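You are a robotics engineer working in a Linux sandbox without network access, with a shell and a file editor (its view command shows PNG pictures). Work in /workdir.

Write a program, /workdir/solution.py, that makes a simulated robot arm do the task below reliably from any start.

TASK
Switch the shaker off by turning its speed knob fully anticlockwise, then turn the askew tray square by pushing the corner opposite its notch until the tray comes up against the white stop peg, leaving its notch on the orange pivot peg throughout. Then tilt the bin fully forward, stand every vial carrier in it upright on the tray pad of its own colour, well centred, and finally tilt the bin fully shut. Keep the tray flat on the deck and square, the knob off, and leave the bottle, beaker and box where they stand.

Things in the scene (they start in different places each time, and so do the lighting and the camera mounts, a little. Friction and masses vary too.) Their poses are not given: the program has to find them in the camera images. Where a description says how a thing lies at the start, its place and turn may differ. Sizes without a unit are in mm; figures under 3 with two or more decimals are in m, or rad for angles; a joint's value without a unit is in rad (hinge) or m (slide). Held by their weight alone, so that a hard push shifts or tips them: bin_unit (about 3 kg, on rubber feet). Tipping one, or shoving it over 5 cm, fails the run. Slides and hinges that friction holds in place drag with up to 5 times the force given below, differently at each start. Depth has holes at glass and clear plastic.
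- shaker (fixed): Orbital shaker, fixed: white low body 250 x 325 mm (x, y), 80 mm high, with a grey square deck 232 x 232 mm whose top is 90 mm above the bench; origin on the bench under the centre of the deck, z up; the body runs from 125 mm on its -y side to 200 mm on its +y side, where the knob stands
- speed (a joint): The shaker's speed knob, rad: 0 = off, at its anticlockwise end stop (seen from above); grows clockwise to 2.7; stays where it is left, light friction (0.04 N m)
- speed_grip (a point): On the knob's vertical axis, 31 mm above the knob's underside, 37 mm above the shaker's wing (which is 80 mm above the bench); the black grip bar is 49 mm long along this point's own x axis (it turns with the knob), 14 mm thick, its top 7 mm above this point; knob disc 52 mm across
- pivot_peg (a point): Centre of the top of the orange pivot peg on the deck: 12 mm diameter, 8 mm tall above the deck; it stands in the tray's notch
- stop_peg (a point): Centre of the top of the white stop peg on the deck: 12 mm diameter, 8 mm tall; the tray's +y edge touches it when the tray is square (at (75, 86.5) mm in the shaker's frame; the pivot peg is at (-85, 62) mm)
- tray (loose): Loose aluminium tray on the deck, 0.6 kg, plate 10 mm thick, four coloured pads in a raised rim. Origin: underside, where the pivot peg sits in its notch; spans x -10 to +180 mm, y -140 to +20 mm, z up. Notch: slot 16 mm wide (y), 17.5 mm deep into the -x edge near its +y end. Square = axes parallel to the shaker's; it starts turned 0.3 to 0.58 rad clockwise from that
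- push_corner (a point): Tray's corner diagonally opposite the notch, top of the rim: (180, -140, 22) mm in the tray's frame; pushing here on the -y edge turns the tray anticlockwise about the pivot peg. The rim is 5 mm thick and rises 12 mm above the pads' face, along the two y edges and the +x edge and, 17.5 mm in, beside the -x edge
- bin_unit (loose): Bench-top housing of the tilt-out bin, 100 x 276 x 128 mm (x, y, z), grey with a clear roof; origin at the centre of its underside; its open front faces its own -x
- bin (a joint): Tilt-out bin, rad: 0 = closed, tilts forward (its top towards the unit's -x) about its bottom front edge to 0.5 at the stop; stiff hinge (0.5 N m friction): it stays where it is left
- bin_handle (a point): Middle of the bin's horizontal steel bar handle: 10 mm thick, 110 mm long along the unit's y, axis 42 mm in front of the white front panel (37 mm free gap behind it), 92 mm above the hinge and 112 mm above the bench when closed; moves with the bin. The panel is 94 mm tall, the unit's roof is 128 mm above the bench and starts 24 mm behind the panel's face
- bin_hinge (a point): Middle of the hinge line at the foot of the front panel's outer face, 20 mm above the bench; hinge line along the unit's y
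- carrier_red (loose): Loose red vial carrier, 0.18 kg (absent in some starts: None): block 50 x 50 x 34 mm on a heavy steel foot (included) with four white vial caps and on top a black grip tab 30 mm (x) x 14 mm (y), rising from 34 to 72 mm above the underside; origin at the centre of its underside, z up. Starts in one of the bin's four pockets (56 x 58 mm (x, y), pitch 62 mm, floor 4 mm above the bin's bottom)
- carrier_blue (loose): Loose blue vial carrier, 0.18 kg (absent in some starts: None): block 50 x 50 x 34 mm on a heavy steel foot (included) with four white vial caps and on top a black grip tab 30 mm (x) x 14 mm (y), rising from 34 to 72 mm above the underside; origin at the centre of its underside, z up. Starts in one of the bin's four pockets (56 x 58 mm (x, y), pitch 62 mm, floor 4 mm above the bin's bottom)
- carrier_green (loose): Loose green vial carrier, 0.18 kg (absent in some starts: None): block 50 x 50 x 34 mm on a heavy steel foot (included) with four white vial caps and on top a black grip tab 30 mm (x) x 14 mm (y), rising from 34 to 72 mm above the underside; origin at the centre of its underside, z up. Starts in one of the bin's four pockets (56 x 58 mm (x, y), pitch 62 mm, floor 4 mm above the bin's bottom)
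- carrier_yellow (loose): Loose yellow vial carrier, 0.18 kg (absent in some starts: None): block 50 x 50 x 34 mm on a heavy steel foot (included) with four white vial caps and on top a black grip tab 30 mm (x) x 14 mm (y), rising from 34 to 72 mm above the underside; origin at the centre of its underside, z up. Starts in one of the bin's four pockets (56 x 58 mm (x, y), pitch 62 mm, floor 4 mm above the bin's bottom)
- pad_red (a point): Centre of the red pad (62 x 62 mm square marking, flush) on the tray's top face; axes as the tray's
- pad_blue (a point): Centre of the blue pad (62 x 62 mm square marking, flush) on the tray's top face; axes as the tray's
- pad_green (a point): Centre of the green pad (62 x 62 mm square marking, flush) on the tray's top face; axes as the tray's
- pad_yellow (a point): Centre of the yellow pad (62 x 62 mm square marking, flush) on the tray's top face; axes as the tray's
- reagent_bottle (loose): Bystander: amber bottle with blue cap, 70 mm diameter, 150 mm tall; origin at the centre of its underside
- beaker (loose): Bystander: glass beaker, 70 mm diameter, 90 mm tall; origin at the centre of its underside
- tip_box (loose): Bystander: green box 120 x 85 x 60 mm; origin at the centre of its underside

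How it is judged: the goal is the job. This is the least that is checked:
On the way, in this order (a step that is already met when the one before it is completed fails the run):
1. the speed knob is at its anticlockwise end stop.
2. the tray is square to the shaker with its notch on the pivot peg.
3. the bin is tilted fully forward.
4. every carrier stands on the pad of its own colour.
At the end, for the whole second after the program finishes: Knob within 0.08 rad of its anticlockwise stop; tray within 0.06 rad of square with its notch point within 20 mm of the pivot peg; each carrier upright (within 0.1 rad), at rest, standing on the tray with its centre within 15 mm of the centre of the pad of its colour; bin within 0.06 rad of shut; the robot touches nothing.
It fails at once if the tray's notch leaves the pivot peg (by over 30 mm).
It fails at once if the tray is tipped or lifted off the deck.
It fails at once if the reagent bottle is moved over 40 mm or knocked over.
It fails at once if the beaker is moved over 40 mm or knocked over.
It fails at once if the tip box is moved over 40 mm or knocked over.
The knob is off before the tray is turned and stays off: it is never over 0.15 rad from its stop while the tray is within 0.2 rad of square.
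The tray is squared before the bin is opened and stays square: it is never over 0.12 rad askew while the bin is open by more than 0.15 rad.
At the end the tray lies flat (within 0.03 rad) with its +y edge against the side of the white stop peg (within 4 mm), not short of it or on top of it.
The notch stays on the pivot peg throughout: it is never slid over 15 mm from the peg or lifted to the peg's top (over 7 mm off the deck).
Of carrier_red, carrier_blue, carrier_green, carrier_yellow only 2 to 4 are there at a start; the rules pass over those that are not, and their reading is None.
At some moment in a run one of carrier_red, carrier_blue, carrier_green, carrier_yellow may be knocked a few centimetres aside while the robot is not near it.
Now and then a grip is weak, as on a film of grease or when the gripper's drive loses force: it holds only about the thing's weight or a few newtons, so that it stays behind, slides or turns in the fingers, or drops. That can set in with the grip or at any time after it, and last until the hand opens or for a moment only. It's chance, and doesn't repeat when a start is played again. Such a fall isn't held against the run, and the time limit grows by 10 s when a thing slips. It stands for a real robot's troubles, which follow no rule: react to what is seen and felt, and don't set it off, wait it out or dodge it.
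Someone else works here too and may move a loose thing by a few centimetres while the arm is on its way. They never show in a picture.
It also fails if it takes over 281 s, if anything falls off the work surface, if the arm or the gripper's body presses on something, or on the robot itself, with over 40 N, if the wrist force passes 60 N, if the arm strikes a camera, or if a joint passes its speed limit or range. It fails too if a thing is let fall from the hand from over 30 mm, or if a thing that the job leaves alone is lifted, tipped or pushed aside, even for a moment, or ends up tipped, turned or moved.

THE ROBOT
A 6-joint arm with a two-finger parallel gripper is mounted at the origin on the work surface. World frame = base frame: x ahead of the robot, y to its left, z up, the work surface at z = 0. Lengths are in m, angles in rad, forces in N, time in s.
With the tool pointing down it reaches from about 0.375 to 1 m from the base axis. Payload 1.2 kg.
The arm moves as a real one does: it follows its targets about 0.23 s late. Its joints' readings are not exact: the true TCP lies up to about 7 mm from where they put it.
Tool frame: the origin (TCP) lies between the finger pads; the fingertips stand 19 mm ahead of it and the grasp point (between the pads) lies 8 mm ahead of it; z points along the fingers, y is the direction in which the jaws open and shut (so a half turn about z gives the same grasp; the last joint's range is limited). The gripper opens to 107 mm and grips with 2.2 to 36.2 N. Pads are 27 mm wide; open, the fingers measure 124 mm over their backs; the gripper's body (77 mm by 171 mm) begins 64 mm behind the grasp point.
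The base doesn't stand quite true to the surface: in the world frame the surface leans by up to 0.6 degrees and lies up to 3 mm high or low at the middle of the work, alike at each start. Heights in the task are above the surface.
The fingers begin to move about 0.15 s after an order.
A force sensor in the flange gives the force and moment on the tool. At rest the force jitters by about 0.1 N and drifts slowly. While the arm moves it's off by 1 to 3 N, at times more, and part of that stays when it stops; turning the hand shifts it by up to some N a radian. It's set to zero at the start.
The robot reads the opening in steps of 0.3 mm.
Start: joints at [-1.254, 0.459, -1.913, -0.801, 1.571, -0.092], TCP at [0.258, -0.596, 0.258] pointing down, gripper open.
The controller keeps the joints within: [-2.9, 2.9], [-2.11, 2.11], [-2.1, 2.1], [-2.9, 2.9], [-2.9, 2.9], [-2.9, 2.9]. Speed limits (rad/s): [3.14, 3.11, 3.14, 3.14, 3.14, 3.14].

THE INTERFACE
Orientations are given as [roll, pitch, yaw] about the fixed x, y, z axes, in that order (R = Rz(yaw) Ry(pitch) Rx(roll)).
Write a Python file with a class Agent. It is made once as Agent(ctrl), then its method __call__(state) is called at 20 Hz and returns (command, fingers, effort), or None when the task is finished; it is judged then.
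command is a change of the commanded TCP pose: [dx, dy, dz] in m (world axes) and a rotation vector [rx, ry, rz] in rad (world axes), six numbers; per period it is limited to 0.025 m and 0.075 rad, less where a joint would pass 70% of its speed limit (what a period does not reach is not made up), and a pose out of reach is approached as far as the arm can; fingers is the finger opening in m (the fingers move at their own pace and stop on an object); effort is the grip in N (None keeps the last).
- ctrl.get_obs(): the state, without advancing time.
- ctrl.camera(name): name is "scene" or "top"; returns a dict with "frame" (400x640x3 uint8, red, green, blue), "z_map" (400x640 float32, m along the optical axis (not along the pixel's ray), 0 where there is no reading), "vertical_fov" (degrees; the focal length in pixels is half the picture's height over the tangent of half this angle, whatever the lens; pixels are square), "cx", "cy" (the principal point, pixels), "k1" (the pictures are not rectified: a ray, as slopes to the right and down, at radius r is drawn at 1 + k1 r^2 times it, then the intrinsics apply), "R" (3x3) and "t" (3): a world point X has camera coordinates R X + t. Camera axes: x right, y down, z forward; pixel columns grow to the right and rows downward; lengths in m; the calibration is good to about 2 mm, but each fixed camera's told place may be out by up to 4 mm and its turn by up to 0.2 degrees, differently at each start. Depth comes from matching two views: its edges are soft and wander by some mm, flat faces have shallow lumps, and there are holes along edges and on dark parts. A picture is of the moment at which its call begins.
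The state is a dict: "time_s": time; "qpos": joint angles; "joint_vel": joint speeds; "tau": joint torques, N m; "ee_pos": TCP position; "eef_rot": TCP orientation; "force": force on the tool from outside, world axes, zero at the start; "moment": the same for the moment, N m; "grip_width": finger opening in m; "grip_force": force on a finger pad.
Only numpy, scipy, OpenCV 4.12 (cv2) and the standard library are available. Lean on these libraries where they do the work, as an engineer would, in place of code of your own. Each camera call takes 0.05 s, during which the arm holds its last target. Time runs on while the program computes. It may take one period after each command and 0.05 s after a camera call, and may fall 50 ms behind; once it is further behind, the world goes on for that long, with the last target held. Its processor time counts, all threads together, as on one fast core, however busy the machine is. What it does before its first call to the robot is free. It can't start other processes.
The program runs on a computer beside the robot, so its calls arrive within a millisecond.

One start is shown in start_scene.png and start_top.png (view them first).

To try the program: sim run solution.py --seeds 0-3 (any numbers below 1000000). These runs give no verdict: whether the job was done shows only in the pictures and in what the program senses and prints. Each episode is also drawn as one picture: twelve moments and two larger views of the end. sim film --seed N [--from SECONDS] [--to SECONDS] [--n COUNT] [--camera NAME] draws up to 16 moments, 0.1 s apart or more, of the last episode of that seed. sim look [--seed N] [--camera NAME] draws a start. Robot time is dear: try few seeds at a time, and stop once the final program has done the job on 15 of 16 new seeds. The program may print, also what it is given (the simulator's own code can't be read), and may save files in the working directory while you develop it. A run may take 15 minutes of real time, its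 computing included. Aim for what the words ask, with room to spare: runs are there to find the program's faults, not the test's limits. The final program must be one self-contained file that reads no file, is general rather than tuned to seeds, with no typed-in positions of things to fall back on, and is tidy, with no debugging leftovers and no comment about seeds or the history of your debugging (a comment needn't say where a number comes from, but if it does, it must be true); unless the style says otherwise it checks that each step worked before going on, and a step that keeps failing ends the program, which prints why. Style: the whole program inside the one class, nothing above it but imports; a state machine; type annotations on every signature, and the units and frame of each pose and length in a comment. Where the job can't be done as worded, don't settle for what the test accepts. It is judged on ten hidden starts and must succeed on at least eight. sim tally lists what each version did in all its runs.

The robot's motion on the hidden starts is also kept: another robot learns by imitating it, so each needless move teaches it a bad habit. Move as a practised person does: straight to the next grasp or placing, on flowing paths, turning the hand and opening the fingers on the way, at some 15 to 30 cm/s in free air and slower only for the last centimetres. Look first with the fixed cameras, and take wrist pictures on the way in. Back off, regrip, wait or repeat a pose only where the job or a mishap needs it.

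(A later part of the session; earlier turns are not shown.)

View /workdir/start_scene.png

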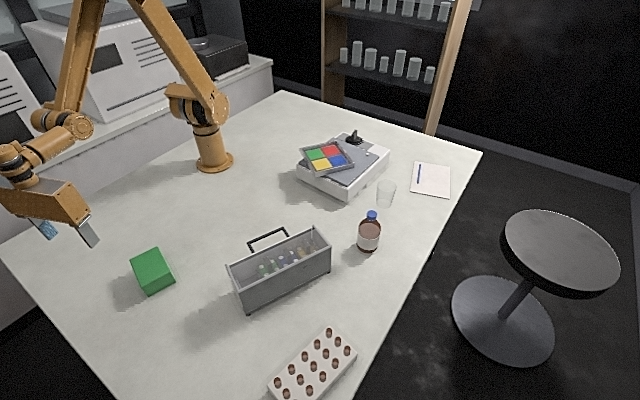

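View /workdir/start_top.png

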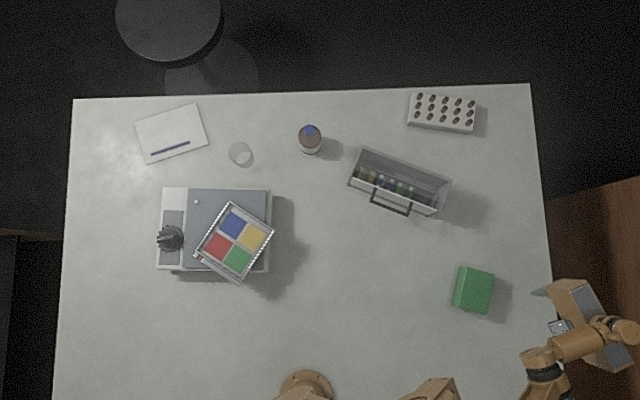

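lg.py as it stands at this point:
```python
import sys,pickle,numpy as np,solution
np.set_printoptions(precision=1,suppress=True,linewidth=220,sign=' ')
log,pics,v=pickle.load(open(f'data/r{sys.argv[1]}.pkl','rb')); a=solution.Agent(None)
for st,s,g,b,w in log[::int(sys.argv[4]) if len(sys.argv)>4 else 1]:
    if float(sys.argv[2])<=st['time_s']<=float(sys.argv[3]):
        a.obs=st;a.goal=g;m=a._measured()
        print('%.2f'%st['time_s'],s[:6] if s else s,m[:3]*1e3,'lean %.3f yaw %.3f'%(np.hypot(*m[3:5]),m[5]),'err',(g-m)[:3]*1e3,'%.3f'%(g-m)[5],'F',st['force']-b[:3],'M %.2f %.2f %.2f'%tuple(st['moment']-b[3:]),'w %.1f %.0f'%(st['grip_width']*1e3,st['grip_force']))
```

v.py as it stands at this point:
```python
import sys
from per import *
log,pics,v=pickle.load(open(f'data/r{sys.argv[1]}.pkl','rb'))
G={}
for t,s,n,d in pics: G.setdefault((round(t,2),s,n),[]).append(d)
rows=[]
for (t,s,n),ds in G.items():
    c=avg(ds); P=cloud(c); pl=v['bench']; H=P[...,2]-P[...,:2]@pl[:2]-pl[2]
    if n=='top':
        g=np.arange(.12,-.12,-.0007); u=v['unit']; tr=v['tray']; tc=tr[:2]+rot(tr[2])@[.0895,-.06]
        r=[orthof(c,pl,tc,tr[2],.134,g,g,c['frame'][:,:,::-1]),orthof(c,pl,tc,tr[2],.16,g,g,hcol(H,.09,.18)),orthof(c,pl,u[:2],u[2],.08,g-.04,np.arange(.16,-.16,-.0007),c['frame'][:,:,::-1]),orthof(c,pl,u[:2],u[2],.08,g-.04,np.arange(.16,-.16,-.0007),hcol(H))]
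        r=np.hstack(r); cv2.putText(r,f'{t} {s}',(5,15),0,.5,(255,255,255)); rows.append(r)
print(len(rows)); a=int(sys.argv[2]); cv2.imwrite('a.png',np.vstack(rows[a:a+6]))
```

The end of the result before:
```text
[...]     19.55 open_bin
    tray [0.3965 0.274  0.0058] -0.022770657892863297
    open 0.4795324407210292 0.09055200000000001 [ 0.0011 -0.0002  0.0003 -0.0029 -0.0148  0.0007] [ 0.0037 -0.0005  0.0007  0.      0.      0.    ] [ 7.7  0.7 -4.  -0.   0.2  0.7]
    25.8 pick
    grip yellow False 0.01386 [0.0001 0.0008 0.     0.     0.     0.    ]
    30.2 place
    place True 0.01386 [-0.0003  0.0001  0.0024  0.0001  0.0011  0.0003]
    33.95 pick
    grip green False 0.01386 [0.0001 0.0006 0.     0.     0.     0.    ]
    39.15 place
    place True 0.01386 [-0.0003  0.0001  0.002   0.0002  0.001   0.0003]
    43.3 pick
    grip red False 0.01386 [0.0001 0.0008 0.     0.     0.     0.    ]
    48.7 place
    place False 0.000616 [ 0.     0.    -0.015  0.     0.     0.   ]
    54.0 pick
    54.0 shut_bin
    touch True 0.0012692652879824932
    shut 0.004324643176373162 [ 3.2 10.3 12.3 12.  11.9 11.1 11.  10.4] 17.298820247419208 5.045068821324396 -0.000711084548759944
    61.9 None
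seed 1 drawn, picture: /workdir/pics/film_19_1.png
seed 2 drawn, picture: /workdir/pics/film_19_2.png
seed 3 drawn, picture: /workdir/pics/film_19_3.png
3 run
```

```bash
cd /workdir; ls -la data/r* data/[0-9]*; python3 lg.py 2 20.5 24.8 2|cut -c1-150; python3 lg.py 2 52 56.6 2|cut -c1-150;python3 lg.py 1 20.3 22 1|cut -c1-150;python3 lg.py 1 17 19.2 2|cut -c1-150
```

View /workdir/pics/film_19_2.png

View /workdir/pics/film_19_3.png

```text
-rw-r--r-- 1 agent agent 67108864 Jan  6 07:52 data/705506.pkl
-rw-r--r-- 1 agent agent 56237628 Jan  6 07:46 data/r0.pkl
-rw-r--r-- 1 agent agent  9247970 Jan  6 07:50 data/r1.pkl
-rw-r--r-- 1 agent agent 67067278 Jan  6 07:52 data/r2.pkl
20.56 open_b [ 561.3 -145.1  130.6] lean 0.207 yaw 1.804 err [  2.5  -0.8 -12. ] -0.004 F [ 0.1  0.5 -0.1] M 0.05 -0.00 0.02 w 31.1 0
20.66 open_b [ 562.3 -145.5  126.3] lean 0.208 yaw 1.801 err [  2.3  -0.3 -11.6] -0.001 F [ 0.   0.6 -0.1] M 0.05 -0.01 0.01 w 31.1 0
20.76 open_b [ 563.  -145.8  122.1] lean 0.209 yaw 1.800 err [  2.3   0.3 -11.3] 0.000 F [-0.3  0.6  0.1] M 0.05 0.00 0.01 w 31.1 0
20.86 open_b [ 563.8 -145.9  117.9] lean 0.208 yaw 1.799 err [  2.4   0.5 -11. ] 0.001 F [-0.5 -0.3 -0.6] M 0.05 -0.00 0.01 w 31.1 0
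20.96 open_b [ 564.6 -145.6  113.8] lean 0.208 yaw 1.799 err [  2.4   0.5 -10.8] 0.001 F [ 0.3 -0.2 -0. ] M 0.05 -0.00 0.02 w 31.1 0
21.06 open_b [ 565.4 -145.4  109.8] lean 0.208 yaw 1.799 err [ 2.2  0.4 -9.8] 0.001 F [-0.   1.  -0.1] M 0.05 0.00 0.02 w 31.1 0
21.26 open_b [ 566.8 -144.9  102.7] lean 0.208 yaw 1.799 err [ 0.9 -0.1 -2.7] 0.001 F [-0.5  0.6 -0.4] M 0.05 -0.02 0.03 w 31.1 0
21.36 open_b [ 567.1 -144.9  101.1] lean 0.208 yaw 1.799 err [ 0.5 -0.1 -1.1] 0.001 F [-0.5  0.3  0.1] M 0.06 0.01 0.01 w 31.1 0
21.46 open_b [ 567.3 -144.9  100.6] lean 0.208 yaw 1.799 err [ 0.3 -0.2 -0.6] 0.001 F [ 0.3 -0.1 -0. ] M -0.01 0.01 -0.01 w 31.1 0
21.56 open_b [ 567.4 -144.9  100.4] lean 0.208 yaw 1.799 err [ 0.2 -0.2 -0.4] 0.001 F [-0.  -0.1 -0.1] M 0.00 0.01 0.00 w 31.1 0
21.66 open_b [ 567.5 -145.   100.3] lean 0.208 yaw 1.799 err [ 0.2 -0.1 -0.3] 0.001 F [ 0.4 -0.2  0.1] M 0.01 0.01 0.00 w 33.3 0
21.76 open_b [ 567.4 -144.9  100.1] lean 0.208 yaw 1.799 err [ 0.2 -0.1 -0.1] 0.001 F [ 0.5  0.2 -0.1] M 0.00 0.00 -0.01 w 36.3 0
21.86 open_b [ 567.5 -144.9  100. ] lean 0.208 yaw 1.799 err [-0.1 -0.2 -0.2] 0.001 F [ 0.3  0.   0.3] M 0.01 0.01 -0.00 w 39.1 0
21.96 open_b [ 568.3 -144.7  100.2] lean 0.211 yaw 1.800 err [-2.2 -0.7 -1. ] 0.000 F [ 4.4  0.9  3.2] M 0.21 -0.73 0.02 w 42.2 2
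22.06 open_b [ 568.4 -144.7  100. ] lean 0.213 yaw 1.800 err [-3.1 -1.  -1.3] -0.000 F [ 3.6 -1.   6.3] M -0.10 -0.70 0.04 w 45.0 11
22.16 open_b [ 567.4 -144.9   99.6] lean 0.218 yaw 1.800 err [-3.1 -1.1 -1.4] -0.000 F [ 0.5 -1.7  6.1] M -0.12 -0.58 0.08 w 48.0 13
22.26 open_b [ 566.2 -145.2   99. ] lean 0.226 yaw 1.800 err [-2.9 -1.1 -1.3] -0.000 F [-0.  -1.7  5.5] M -0.09 -0.52 0.14 w 50.8 14
22.36 open_b [ 565.1 -145.4   98.3] lean 0.235 yaw 1.800 err [-3.1 -1.2 -1.5] -0.000 F [-0.6 -1.4  4.7] M -0.04 -0.47 0.20 w 53.9 15
22.46 open_b [ 564.  -145.7   97.6] lean 0.246 yaw 1.800 err [-3.2 -1.3 -1.6] 0.000 F [-0.8 -1.5  4.1] M -0.01 -0.49 0.24 w 57.0 15
22.56 open_b [ 562.8 -146.    96.9] lean 0.258 yaw 1.800 err [-3.  -1.3 -1.5] -0.000 F [ 0.3 -0.7  2.3] M 0.05 -0.48 0.29 w 59.8 15
22.66 open_b [ 561.7 -146.3   96.1] lean 0.271 yaw 1.800 err [-2.9 -1.2 -1.6] -0.000 F [ 1.   0.   0.6] M 0.11 -0.50 0.34 w 62.8 15
22.76 open_b [ 560.7 -146.5   95.3] lean 0.283 yaw 1.800 err [-3.  -1.2 -1.9] -0.000 F [ 1.   0.1 -0. ] M 0.16 -0.52 0.39 w 65.9 15
22.86 open_b [ 559.7 -146.8   94.5] lean 0.296 yaw 1.800 err [-2.7 -1.1 -1.9] -0.000 F [ 1.6  1.2 -1.3] M 0.20 -0.54 0.43 w 68.7 15
22.96 open_b [ 558.7 -147.    93.6] lean 0.309 yaw 1.800 err [-2.6 -1.  -2.1] -0.000 F [ 1.9  1.8 -3.5] M 0.24 -0.53 0.49 w 71.8 15
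23.06 open_b [ 557.7 -147.3   92.6] lean 0.322 yaw 1.800 err [-2.5 -0.9 -2.3] -0.000 F [ 2.3  1.3 -3.8] M 0.25 -0.54 0.54 w 74.8 16
23.16 open_b [ 556.8 -147.5   91.6] lean 0.335 yaw 1.800 err [-2.4 -0.9 -2.7] -0.000 F [ 2.4  1.5 -4.2] M 0.25 -0.55 0.61 w 77.9 16
23.26 open_b [ 555.9 -147.7   90.6] lean 0.349 yaw 1.800 err [-2.1 -0.7 -2.7] -0.000 F [ 2.5  1.9 -5.1] M 0.23 -0.56 0.68 w 80.7 17
23.36 open_b [ 555.  -148.    89.5] lean 0.363 yaw 1.800 err [-2.  -0.6 -3. ] -0.000 F [ 2.8  2.4 -5.8] M 0.21 -0.53 0.75 w 83.8 17
23.46 open_b [ 554.2 -148.2   88.4] lean 0.377 yaw 1.800 err [-1.9 -0.5 -3.4] 0.000 F [ 1.8  1.3 -5.4] M 0.15 -0.57 0.81 w 86.9 19
23.56 open_b [ 553.4 -148.3   87.1] lean 0.391 yaw 1.800 err [-1.7 -0.4 -3.3] 0.000 F [ 1.6  0.8 -5.1] M 0.07 -0.55 0.89 w 89.6 19
23.66 open_b [ 552.8 -148.5   86.6] lean 0.405 yaw 1.800 err [-0.7 -0.1 -2.6] -0.000 F [ 5.6  2.5  0.6] M -0.19 0.02 0.94 w 90.9 36
23.76 open_b [ 552.  -148.8   86.3] lean 0.417 yaw 1.800 err [ 1.   0.4 -1. ] -0.000 F [ 3.2  1.9  5.2] M -0.35 0.13 0.99 w 90.9 36
23.86 open_b [ 551.7 -148.8   86.2] lean 0.420 yaw 1.800 err [ 2.2  0.7  0.4] 0.000 F [ 2.8  1.6  5.7] M -0.36 0.22 1.06 w 90.9 36
23.96 open_b [ 552.  -148.8   86.4] lean 0.417 yaw 1.800 err [ 2.   0.7  0.2] 0.000 F [ 4.1  2.9 -0.6] M -0.23 0.52 1.12 w 90.9 36
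24.06 open_b [ 552.7 -148.6   86.5] lean 0.408 yaw 1.799 err [ 1.3  0.5  0.1] 0.000 F [ 3.   1.5  2. ] M -0.47 0.56 1.08 w 90.9 36
24.16 open_b [ 553.1 -148.4   86.6] lean 0.403 yaw 1.799 err [ 0.9  0.4 -0. ] 0.000 F [ 1.2  0.8  3.1] M -0.58 0.59 1.12 w 90.9 36
24.26 open_b [ 553.5 -148.5   86.5] lean 0.402 yaw 1.794 err [-1.5 -0.   4.9] 0.006 F [ 0.6 -0.  -0.5] M -0.03 0.11 -0.01 w 82.5 0
24.36 open_b [ 553.  -148.4   86.6] lean 0.400 yaw 1.795 err [-5.7 -1.1 16.2] 0.005 F [ 0.3  0.1 -0.3] M -0.03 0.13 -0.01 w 75.8 0
24.46 open_b [ 552.  -148.3   88.9] lean 0.399 yaw 1.797 err [-10.3  -2.6  27.6] 0.003 F [ 0.9 -0.2 -0.8] M -0.02 0.12 -0.01 w 74.8 0
24.56 open_b [ 548.9 -148.7   96.6] lean 0.398 yaw 1.798 err [-10.5  -2.9  27.8] 0.002 F [ 1.1 -0.7 -0.6] M -0.00 0.12 -0.01 w 74.8 0
24.66 pick [ 544.8 -149.9  108.3] lean 0.399 yaw 1.799 err [-13.9   1.4  29.8] 0.082 F [ 0.5 -0.4 -0.5] M -0.04 0.13 -0.01 w 74.8 0
24.76 pick [ 540.6 -150.8  119.4] lean 0.401 yaw 1.810 err [-14.4   9.2  26.1] 0.204 F [ 0.4 -0.1 -1.4] M -0.04 0.11 -0.01 w 74.8 0
52.06 shut_b [ 503.3 -159.5   92.6] lean 0.201 yaw 3.370 err [ 2.6  0.1 -2.9] 0.000 F [ 0.3 -0.8 -0. ] M 0.00 0.01 0.01 w 0.6 0
52.16 shut_b [ 503.8 -159.7   91.3] lean 0.201 yaw 3.370 err [ 4.   0.8 -1.6] 0.001 F [-0.  -0.2  0.5] M 0.01 -0.00 -0.00 w 0.6 0
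52.26 shut_b [ 505.2 -160.    90.6] lean 0.199 yaw 3.369 err [ 4.6  1.5 -0.9] 0.001 F [-0.3 -0.1  0.1] M -0.01 0.01 -0.01 w 0.6 0
52.36 shut_b [ 506.7 -159.6   90.2] lean 0.200 yaw 3.369 err [ 5.1  1.6 -0.5] 0.001 F [-0.5 -1.1  0.2] M 0.00 0.01 0.01 w 0.6 0
52.46 shut_b [ 508.4 -159.    90. ] lean 0.200 yaw 3.370 err [ 5.3  1.4 -0.2] 0.001 F [-0.4 -0.9 -0.6] M -0.00 0.00 0.01 w 0.6 0
52.56 shut_b [ 510.3 -158.4   89.8] lean 0.201 yaw 3.370 err [ 5.4  1.3 -0.1] 0.001 F [-0.5 -0.5  0. ] M -0.01 -0.01 0.01 w 0.6 0
52.66 shut_b [ 511.5 -158.1   89.9] lean 0.203 yaw 3.370 err [ 0.9  0.2 -0. ] 0.000 F [-6.  -1.9 -1.5] M -0.26 0.94 0.04 w 0.6 3
52.76 shut_b [ 511.6 -158.    89.9] lean 0.208 yaw 3.370 err [ 2.5  0.6 -0.1] 0.000 F [-9.9 -3.5  0.6] M -0.43 1.69 0.03 w 0.6 5
52.86 shut_b [ 511.5 -158.1   89.9] lean 0.209 yaw 3.369 err [ 4.3  1.   0.9] 0.001 F [-9.1 -2.8  0.9] M -0.35 1.50 0.02 w 0.6 4
52.96 shut_b [ 511.6 -158.    90. ] lean 0.211 yaw 3.369 err [ 6.   1.4  1.3] 0.001 F [-11.3  -2.6  -1.3] M -0.35 1.81 0.03 w 0.6 5
53.06 shut_b [ 512.7 -157.8   90.1] lean 0.211 yaw 3.368 err [ 6.6  1.6  2.2] 0.001 F [-9.5 -2.6 -3.4] M -0.26 1.51 0.02 w 0.6 4
53.16 shut_b [ 514.3 -157.5   90.5] lean 0.211 yaw 3.368 err [ 6.8  1.7  2.5] 0.001 F [-9.1 -2.8 -2.9] M -0.33 1.46 0.03 w 0.6 4
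53.26 shut_b [ 515.8 -157.2   91.3] lean 0.211 yaw 3.368 err [ 7.   1.8  2.3] 0.001 F [-9.5 -2.4 -3.1] M -0.33 1.48 0.02 w 0.6 4
53.36 shut_b [ 517.6 -156.8   92. ] lean 0.211 yaw 3.368 err [ 7.   1.8  2.2] 0.001 F [-9.6 -2.9 -3. ] M -0.34 1.47 0.03 w 0.6 4
53.46 shut_b [ 519.3 -156.4   92.6] lean 0.211 yaw 3.368 err [ 7.1  1.8  2. ] 0.001 F [-9.6 -2.6 -3.5] M -0.32 1.49 0.02 w 0.6 4
53.56 shut_b [ 521.  -156.    93.2] lean 0.211 yaw 3.368 err [ 7.1  1.9  2. ] 0.001 F [-9.3 -2.8 -3.4] M -0.34 1.50 0.02 w 0.6 4
53.66 shut_b [ 522.8 -155.7   93.8] lean 0.211 yaw 3.368 err [ 7.1  1.9  1.8] 0.001 F [-9.7 -2.3 -3.1] M -0.34 1.50 0.03 w 0.6 4
53.76 shut_b [ 524.5 -155.2   94.3] lean 0.211 yaw 3.368 err [ 7.1  1.9  1.8] 0.001 F [-8.8 -2.5 -2.7] M -0.33 1.49 0.03 w 0.6 4
53.86 shut_b [ 526.3 -154.8   94.7] lean 0.211 yaw 3.368 err [ 7.1  1.9  1.6] 0.002 F [-9.5 -2.7 -2.8] M -0.35 1.51 0.02 w 0.6 4
53.96 shut_b [ 528.  -154.4   95.2] lean 0.211 yaw 3.368 err [ 7.1  1.9  1.5] 0.001 F [-9.8 -2.5 -2.3] M -0.33 1.50 0.02 w 0.6 4
54.06 shut_b [ 529.8 -154.    95.6] lean 0.211 yaw 3.368 err [ 7.1  1.9  1.4] 0.001 F [-9.7 -2.6 -2.2] M -0.33 1.50 0.02 w 0.6 4
54.16 shut_b [ 531.5 -153.6   96. ] lean 0.211 yaw 3.368 err [ 7.1  1.9  1.3] 0.001 F [-9.6 -3.2 -2.5] M -0.34 1.50 0.03 w 0.6 4
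54.26 shut_b [ 533.3 -153.2   96.3] lean 0.211 yaw 3.368 err [ 7.1  1.9  1.2] 0.002 F [-9.4 -3.1 -2.4] M -0.35 1.50 0.03 w 0.6 4
54.36 shut_b [ 535.  -152.8   96.6] lean 0.211 yaw 3.368 err [ 7.1  1.9  1.1] 0.002 F [-9.3 -3.3 -2.4] M -0.35 1.50 0.02 w 0.6 4
54.46 shut_b [ 536.8 -152.4   96.9] lean 0.211 yaw 3.368 err [ 7.1  1.9  1. ] 0.002 F [-9.3 -2.5 -2.8] M -0.33 1.52 0.02 w 0.6 4
54.56 shut_b [ 538.5 -152.    97.1] lean 0.211 yaw 3.368 err [ 7.1  1.9  0.9] 0.002 F [-9.8 -2.9 -2.3] M -0.34 1.53 0.02 w 0.6 4
54.66 shut_b [ 540.3 -151.6   97.3] lean 0.211 yaw 3.368 err [ 7.1  1.9  0.8] 0.001 F [-9.6 -2.  -2.5] M -0.34 1.52 0.03 w 0.6 4
54.76 shut_b [ 542.1 -151.2   97.4] lean 0.211 yaw 3.368 err [ 7.1  1.9  0.7] 0.001 F [-9.8 -2.8 -2.2] M -0.34 1.52 0.04 w 0.6 4
54.86 shut_b [ 543.8 -150.8   97.6] lean 0.211 yaw 3.368 err [ 7.1  1.9  0.6] 0.001 F [-9.4 -2.6 -2.4] M -0.35 1.52 0.03 w 0.6 4
54.96 shut_b [ 545.6 -150.4   97.6] lean 0.211 yaw 3.368 err [ 7.1  2.   0.5] 0.002 F [-9.7 -3.1 -2. ] M -0.34 1.53 0.04 w 0.6 4
55.06 shut_b [ 547.3 -150.    97.7] lean 0.211 yaw 3.368 err [ 7.1  2.   0.4] 0.002 F [-10.   -2.7  -2.5] M -0.34 1.53 0.02 w 0.6 4
55.16 shut_b [ 549.1 -149.6   97.7] lean 0.211 yaw 3.368 err [ 7.   2.   0.3] 0.001 F [-10.2  -3.   -2.2] M -0.35 1.53 0.04 w 0.6 4
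55.26 shut_b [ 550.9 -149.2   97.6] lean 0.211 yaw 3.368 err [ 7.1  2.   0.2] 0.001 F [-9.8 -2.8 -2.2] M -0.34 1.52 0.03 w 0.6 4
55.36 shut_b [ 552.6 -148.8   97.6] lean 0.211 yaw 3.368 err [ 7.1  2.   0.1] 0.002 F [-9.4 -2.9 -2.3] M -0.33 1.52 0.02 w 0.6 4
55.46 shut_b [ 554.4 -148.4   97.4] lean 0.211 yaw 3.368 err [ 7.1  2.   0.1] 0.001 F [-9.1 -2.8 -2.4] M -0.33 1.51 0.03 w 0.6 4
55.56 shut_b [ 556.1 -148.    97.3] lean 0.211 yaw 3.368 err [ 7.  2. -0.] 0.002 F [-9.5 -2.9 -2.4] M -0.35 1.52 0.02 w 0.6 4
55.66 shut_b [ 557.9 -147.6   97.1] lean 0.211 yaw 3.368 err [ 7.   2.  -0.1] 0.001 F [-9.7 -2.7 -2.7] M -0.36 1.51 0.02 w 0.6 4
55.76 shut_b [ 559.6 -147.2   96.9] lean 0.211 yaw 3.368 err [ 7.   2.  -0.2] 0.002 F [-9.6 -2.7 -2.3] M -0.33 1.52 0.02 w 0.6 4
55.86 shut_b [ 561.4 -146.8   96.6] lean 0.211 yaw 3.368 err [ 7.   2.  -0.3] 0.002 F [-9.5 -2.9 -1.4] M -0.34 1.51 0.03 w 0.6 4
55.96 shut_b [ 563.2 -146.4   96.4] lean 0.211 yaw 3.368 err [-1.7 -0.4  0.3] 0.000 F [-10.   -2.5  -2.2] M -0.34 1.51 0.04 w 0.6 4
56.06 shut_b [ 564.6 -146.    95.9] lean 0.211 yaw 3.368 err [-7.9 -1.9  7.3] -0.000 F [-7.6 -3.1 -3.4] M -0.33 1.11 0.04 w 0.6 3
56.16 shut_b [ 562.7 -146.    95.3] lean 0.213 yaw 3.368 err [-7.4 -2.2 22. ] 0.000 F [-5.8 -2.2 -4.1] M -0.31 0.97 0.03 w 0.6 3
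56.26 shut_b [ 559.9 -146.2   99.3] lean 0.213 yaw 3.368 err [-15.3  -4.5  35.7] -0.000 F [ 0.3 -0.4 -1.4] M -0.01 -0.00 -0.01 w 0.6 0
56.36 shut_b [ 556.7 -147.1  109.9] lean 0.212 yaw 3.369 err [-30.   -7.8  41.9] -0.000 F [ 0.7 -1.3 -0.8] M 0.01 -0.04 -0.00 w 0.6 0
56.46 shut_b [ 548.9 -149.   124.3] lean 0.212 yaw 3.369 err [-43.  -10.7  43.9] -0.001 F [ 0.5  0.4 -1.5] M 0.01 -0.05 0.01 w 0.6 0
56.56 shut_b [ 536.  -152.4  140.5] lean 0.212 yaw 3.369 err [-48.2 -11.6  40.8] -0.001 F [-0.3  0.1 -0.3] M -0.01 -0.04 0.01 w 0.6 0
20.31 open_b [577.4 -34.2 175.3] lean 0.145 yaw 1.871 err [ -5.4 -53.9  -3.9] -0.378 F [ 1.5  3.7 -0.9] M 0.06 0.06 0.07 w 31.1 0
20.36 open_b [576.6 -44.  175.1] lean 0.153 yaw 1.802 err [ -5.2 -53.6  -4.7] -0.376 F [ 1.2  4.2  0.1] M 0.07 0.08 0.09 w 31.1 0
20.41 open_b [575.8 -53.8 174.7] lean 0.160 yaw 1.733 err [ -5.  -53.3  -5.7] -0.373 F [ 1.6  4.2 -0.6] M 0.07 0.07 0.07 w 31.1 0
20.46 open_b [575.  -63.6 174.2] lean 0.167 yaw 1.665 err [ -4.6 -52.9  -7.3] -0.369 F [ 3.2  4.1 -1.4] M 0.07 0.07 0.08 w 31.1 0
20.51 open_b [574.2 -73.3 173.6] lean 0.174 yaw 1.597 err [ -3.7 -52.1 -11.4] -0.361 F [ 3.2  4.7  0.3] M 0.08 0.08 0.08 w 31.1 0
20.56 open_b [573.5 -83.  172.8] lean 0.181 yaw 1.530 err [ -1.  -43.6 -20.6] -0.298 F [ 2.2  3.6 -0.3] M 0.07 0.08 0.08 w 31.1 0
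20.61 open_b [572.9 -92.5 171.6] lean 0.188 yaw 1.463 err [  1.3 -34.7 -27.9] -0.231 F [ 2.   2.8 -0.4] M 0.07 0.07 0.10 w 31.1 0
20.66 open_b [ 572.6 -101.7  169.7] lean 0.195 yaw 1.402 err [  2.9 -25.9 -32.8] -0.170 F [ 2.2  3.   0. ] M 0.04 0.09 0.08 w 31.1 0
20.71 open_b [ 572.8 -109.6  166.7] lean 0.202 yaw 1.353 err [  3.7 -18.5 -34.9] -0.121 F [ 3.3  3.7  0.8] M 0.04 0.09 0.08 w 31.1 0
20.76 open_b [ 573.4 -115.5  162.1] lean 0.206 yaw 1.316 err [  3.9 -12.8 -33.8] -0.084 F [ 2.7  3.2  0.3] M 0.04 0.09 0.08 w 31.1 0
20.81 open_b [ 574.1 -119.7  156.3] lean 0.209 yaw 1.289 err [  3.6  -8.7 -30. ] -0.057 F [ 2.7  3.2  0.3] M 0.05 0.08 0.08 w 31.1 0
20.86 open_b [ 574.8 -122.6  150. ] lean 0.210 yaw 1.270 err [  3.2  -5.9 -25.7] -0.038 F [ 0.1 -0.3 -0.4] M 0.01 0.01 0.01 w 31.1 0
20.91 open_b [ 575.6 -124.5  143.9] lean 0.210 yaw 1.258 err [  2.8  -4.2 -21.6] -0.026 F [-0.5 -0.3 -0.6] M 0.02 -0.00 -0.01 w 31.1 0
20.96 open_b [ 576.1 -125.7  138.5] lean 0.210 yaw 1.250 err [  2.7  -3.2 -18.1] -0.018 F [ 0.3  0.6 -0.8] M 0.02 -0.01 -0.00 w 31.1 0
21.01 open_b [ 576.6 -126.4  133.9] lean 0.209 yaw 1.244 err [  2.6  -2.6 -15.5] -0.012 F [ 0.6  1.1 -0.2] M 0.02 -0.01 -0.00 w 31.1 0
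21.06 open_b [ 577.  -126.8  130.2] lean 0.208 yaw 1.240 err [  2.6  -2.3 -13.8] -0.008 F [ 0.2  0.3  0. ] M 0.03 -0.01 -0.00 w 31.1 0
21.11 open_b [ 577.4 -127.2  127.2] lean 0.208 yaw 1.238 err [  2.6  -2.  -12.7] -0.006 F [ 0.4  0.5 -0.2] M 0.04 -0.00 0.02 w 31.1 0
21.16 open_b [ 577.8 -127.5  124.6] lean 0.208 yaw 1.236 err [  2.6  -1.9 -12. ] -0.004 F [ 0.7  0.7 -0.5] M 0.03 -0.01 0.01 w 31.1 0
21.21 open_b [ 578.2 -127.8  122.3] lean 0.209 yaw 1.235 err [  2.6  -1.7 -11.7] -0.003 F [ 1.2  0.4  1.7] M -0.04 -0.20 0.00 w 31.1 1
21.26 open_b [ 578.8 -128.2  120.2] lean 0.209 yaw 1.234 err [  2.4  -1.5 -11.6] -0.002 F [ 0.4  1.  -0.3] M 0.02 -0.01 0.01 w 31.1 0
21.31 open_b [ 579.2 -128.4  118.1] lean 0.209 yaw 1.234 err [  2.3  -1.4 -11.4] -0.002 F [ 0.5  0.5  0.4] M 0.03 -0.06 0.01 w 31.1 0
21.36 open_b [ 579.6 -128.7  116. ] lean 0.209 yaw 1.234 err [  2.3  -1.3 -11.2] -0.001 F [ 0.6  0.6 -0. ] M 0.01 -0.06 0.01 w 31.1 0
21.41 open_b [ 580.1 -128.9  113.9] lean 0.210 yaw 1.233 err [  2.3  -1.2 -11.1] -0.001 F [ 0.9  0.3  0.4] M 0.03 -0.08 0.01 w 31.1 0
21.46 None [ 580.3 -129.   112.6] lean 0.208 yaw 1.233 err [ 0.  0.  0.] -0.000 F [-1.4  1.7 20. ] M -0.18 -0.71 0.03 w 31.1 10
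17.01 square [ 519.4  118.5   94.8] lean 0.001 yaw 2.831 err [14.2 11.2 -2.1] 0.067 F [-0.5 -0.6  1.4] M -0.13 0.07 0.01 w 0.3 1
17.11 square [ 524.4  122.8   94.1] lean 0.001 yaw 2.852 err [15.  10.7 -1.4] 0.078 F [-0.5 -0.7  1.4] M -0.20 0.04 0.02 w 0.3 1
17.21 square [ 529.7  126.8   93.4] lean 0.001 yaw 2.879 err [15.3 10.8 -0.7] 0.084 F [-0.8 -0.1  0.8] M -0.18 0.04 0.01 w 0.3 1
17.31 square [ 535.4  130.6   93. ] lean 0.001 yaw 2.909 err [15.2 11.3 -0.3] 0.086 F [ 0.5 -1.9  0.8] M -0.32 -0.02 0.02 w 0.3 1
17.41 square [ 540.5  133.9   92.9] lean 0.003 yaw 2.940 err [15.5 12.4 -0.2] 0.087 F [-4.9 -6.4 -0.1] M -1.22 0.88 0.14 w 0.3 3
17.51 square [ 544.4  137.2   93.8] lean 0.009 yaw 2.971 err [16.9 13.7 -1.1] 0.088 F [-6.7 -7.   7.8] M -1.24 1.45 0.13 w 0.3 5
17.61 square [ 550.1  141.7   94.1] lean 0.008 yaw 3.003 err [16.3 14.  -1.3] 0.089 F [-6.7 -5.7  8.6] M -1.08 1.16 0.07 w 0.3 5
17.71 square [ 555.7  146.2   94.2] lean 0.007 yaw 3.035 err [15.7 14.4 -1.5] 0.089 F [-5.4 -5.3  8.1] M -1.09 1.05 0.00 w 0.3 5
17.81 square [ 561.   150.8   94.3] lean 0.007 yaw 3.067 err [15.2 14.9 -1.5] 0.089 F [-5.8 -6.5  9. ] M -1.15 1.07 -0.00 w 0.3 5
17.91 square [ 566.1  155.5   94.3] lean 0.007 yaw 3.099 err [14.7 15.4 -1.5] 0.090 F [-5.4 -6.7  8.7] M -1.20 1.04 -0.02 w 0.3 5
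18.01 square [ 571.1  160.5   94.4] lean 0.007 yaw 3.132 err [13.9 15.4 -1.6] 0.087 F [-5.6 -7.   8.6] M -1.26 1.01 -0.01 w 0.3 5
18.11 square [ 575.9  165.5   94.4] lean 0.007 yaw 3.163 err [11.2 13.2 -1.6] 0.071 F [-4.7 -7.3  9.1] M -1.30 1.00 -0.02 w 0.3 5
18.21 square [ 580.1  170.1   94.5] lean 0.008 yaw 3.192 err [ 8.5 10.4 -1.6] 0.053 F [-5.5 -8.1  9.7] M -1.45 1.05 -0.01 w 0.3 6
18.31 square [ 583.2  173.6   94.5] lean 0.008 yaw 3.215 err [ 6.6  8.5 -1.7] 0.040 F [-5.3 -8.8 10. ] M -1.50 1.04 -0.00 w 0.3 6
18.41 square [ 585.4  176.4   94.5] lean 0.008 yaw 3.231 err [ 5.   7.6 -1.6] 0.030 F [-4.9 -8.8  9.9] M -1.44 1.01 -0.02 w 0.3 5
18.51 square [ 587.2  178.5   94.5] lean 0.007 yaw 3.243 err [ 3.5  7.5 -1.7] 0.021 F [-5.2 -8.6  9.6] M -1.46 0.92 -0.03 w 0.3 5
18.61 square [ 588.4  180.1   94.5] lean 0.008 yaw 3.252 err [ 0.9 -1.4  0.5] 0.003 F [ -5.9 -11.4   8.1] M -1.98 1.17 0.07 w 0.3 7
18.71 square [ 588.5  180.2   94.6] lean 0.013 yaw 3.257 err [ 3.3 -6.2  6.4] 0.008 F [ -6.4 -14.7   9.4] M -2.48 1.20 0.05 w 0.3 9
18.81 square [ 588.7  180.1   94.6] lean 0.010 yaw 3.260 err [ 4.8 -9.9 18.2] 0.010 F [-3.5 -4.8  1.8] M -0.69 0.70 0.03 w 0.3 3
18.91 square [ 590.5  178.5   96.9] lean 0.004 yaw 3.265 err [  4.  -11.4  33.8] 0.008 F [ 0.7 -1.1 -0.9] M 0.01 -0.01 -0.01 w 0.3 0
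19.01 square [ 591.8  174.4  106. ] lean 0.004 yaw 3.269 err [ 3.  -8.9 37.8] 0.005 F [ 0.1 -0.7 -0.7] M 0.00 -0.01 -0.02 w 0.3 0
19.11 open_b [ 593.4  170.6  120.6] lean 0.002 yaw 3.271 err [ -0.1 -21.6  40. ] -0.114 F [ 0.1 -1.  -0.7] M 0.00 -0.02 -0.00 w 0.3 0
```

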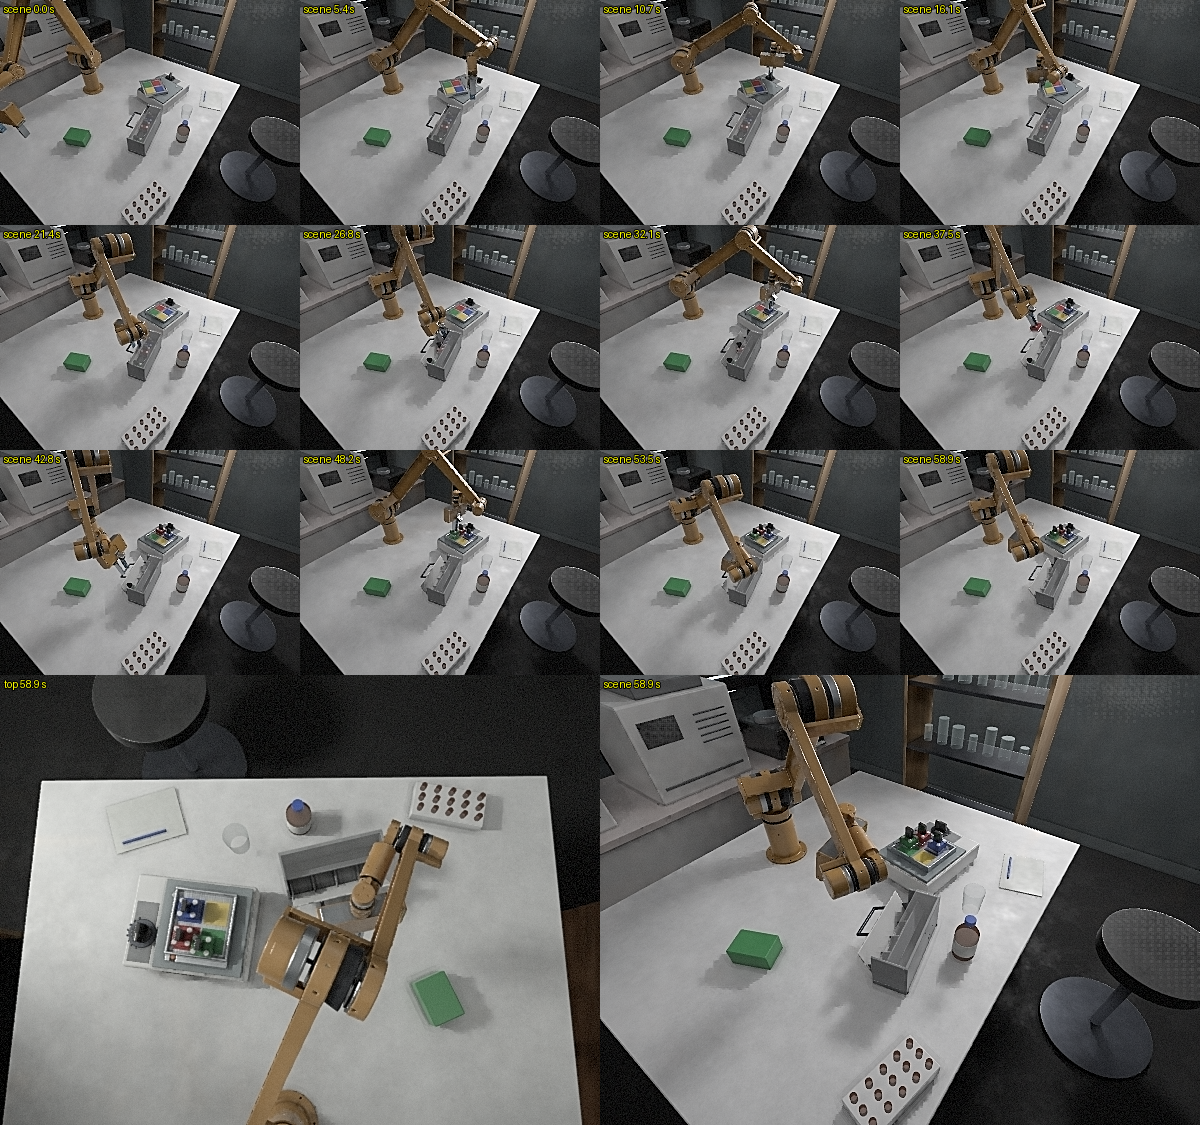

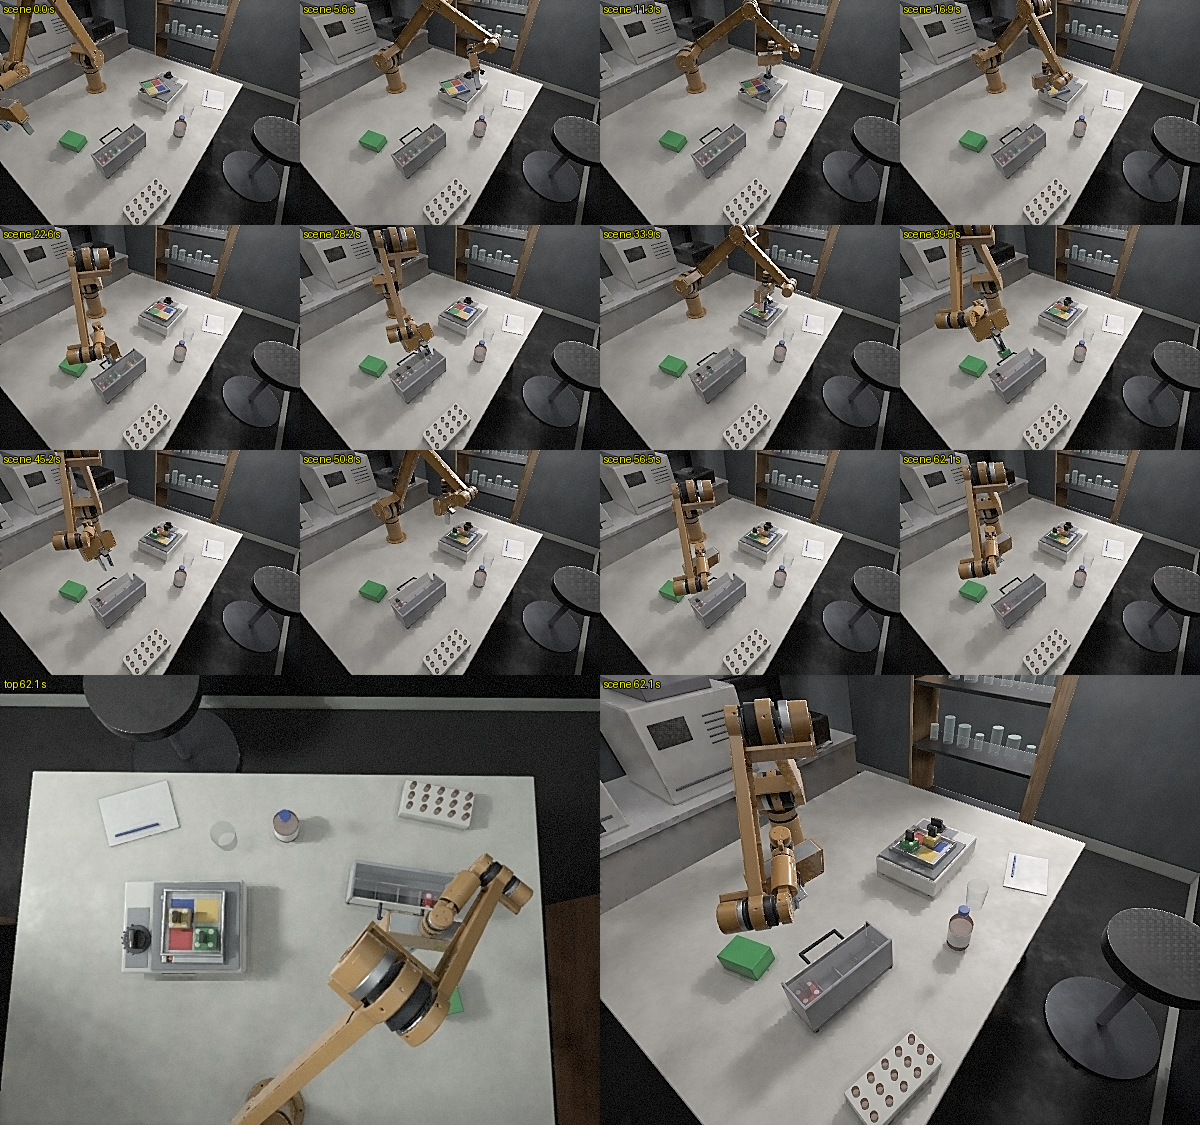

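```bash
cd /workdir; rm data/705506.pkl; python3 v.py 2 4; sim film --seed 2 --from 52.4 --to 57 --n 8 --camera scene; python3 lg.py 0 52.4 53 | head -3
```

View /workdir/a.png

View /workdir/pics/part_2_0.png

```text
10
picture: /workdir/pics/part_1_2.png
```

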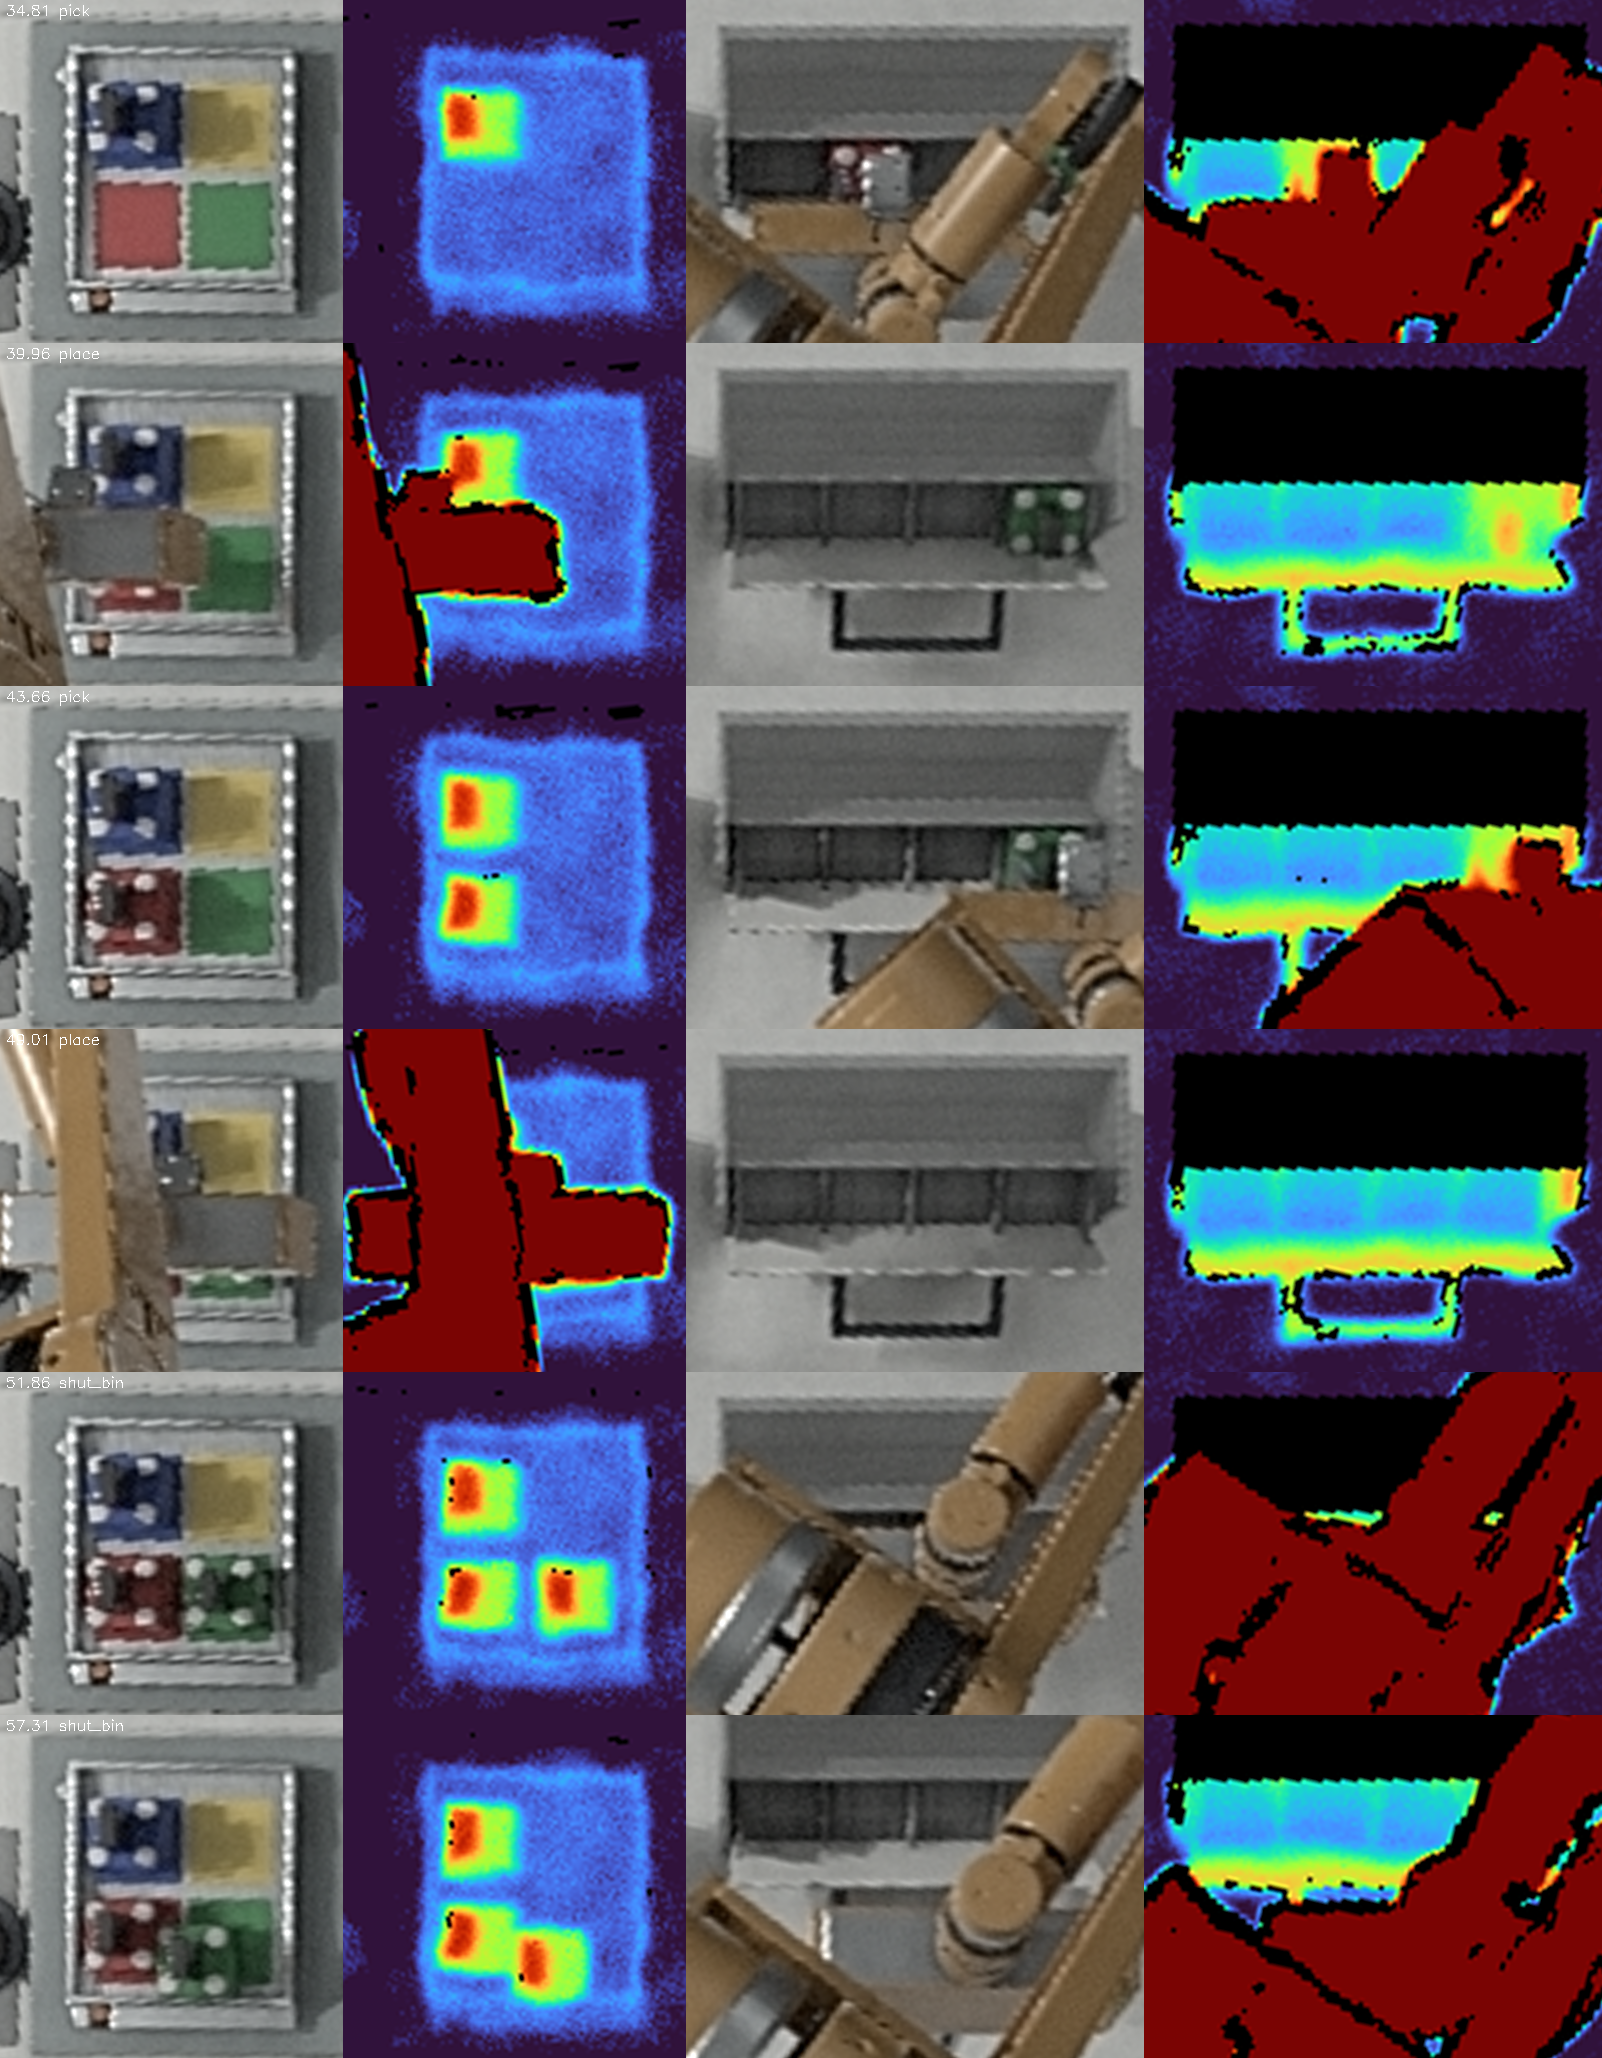

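```text
The path /workdir/pics/part_2_0.png does not exist. Please provide a valid path.
```

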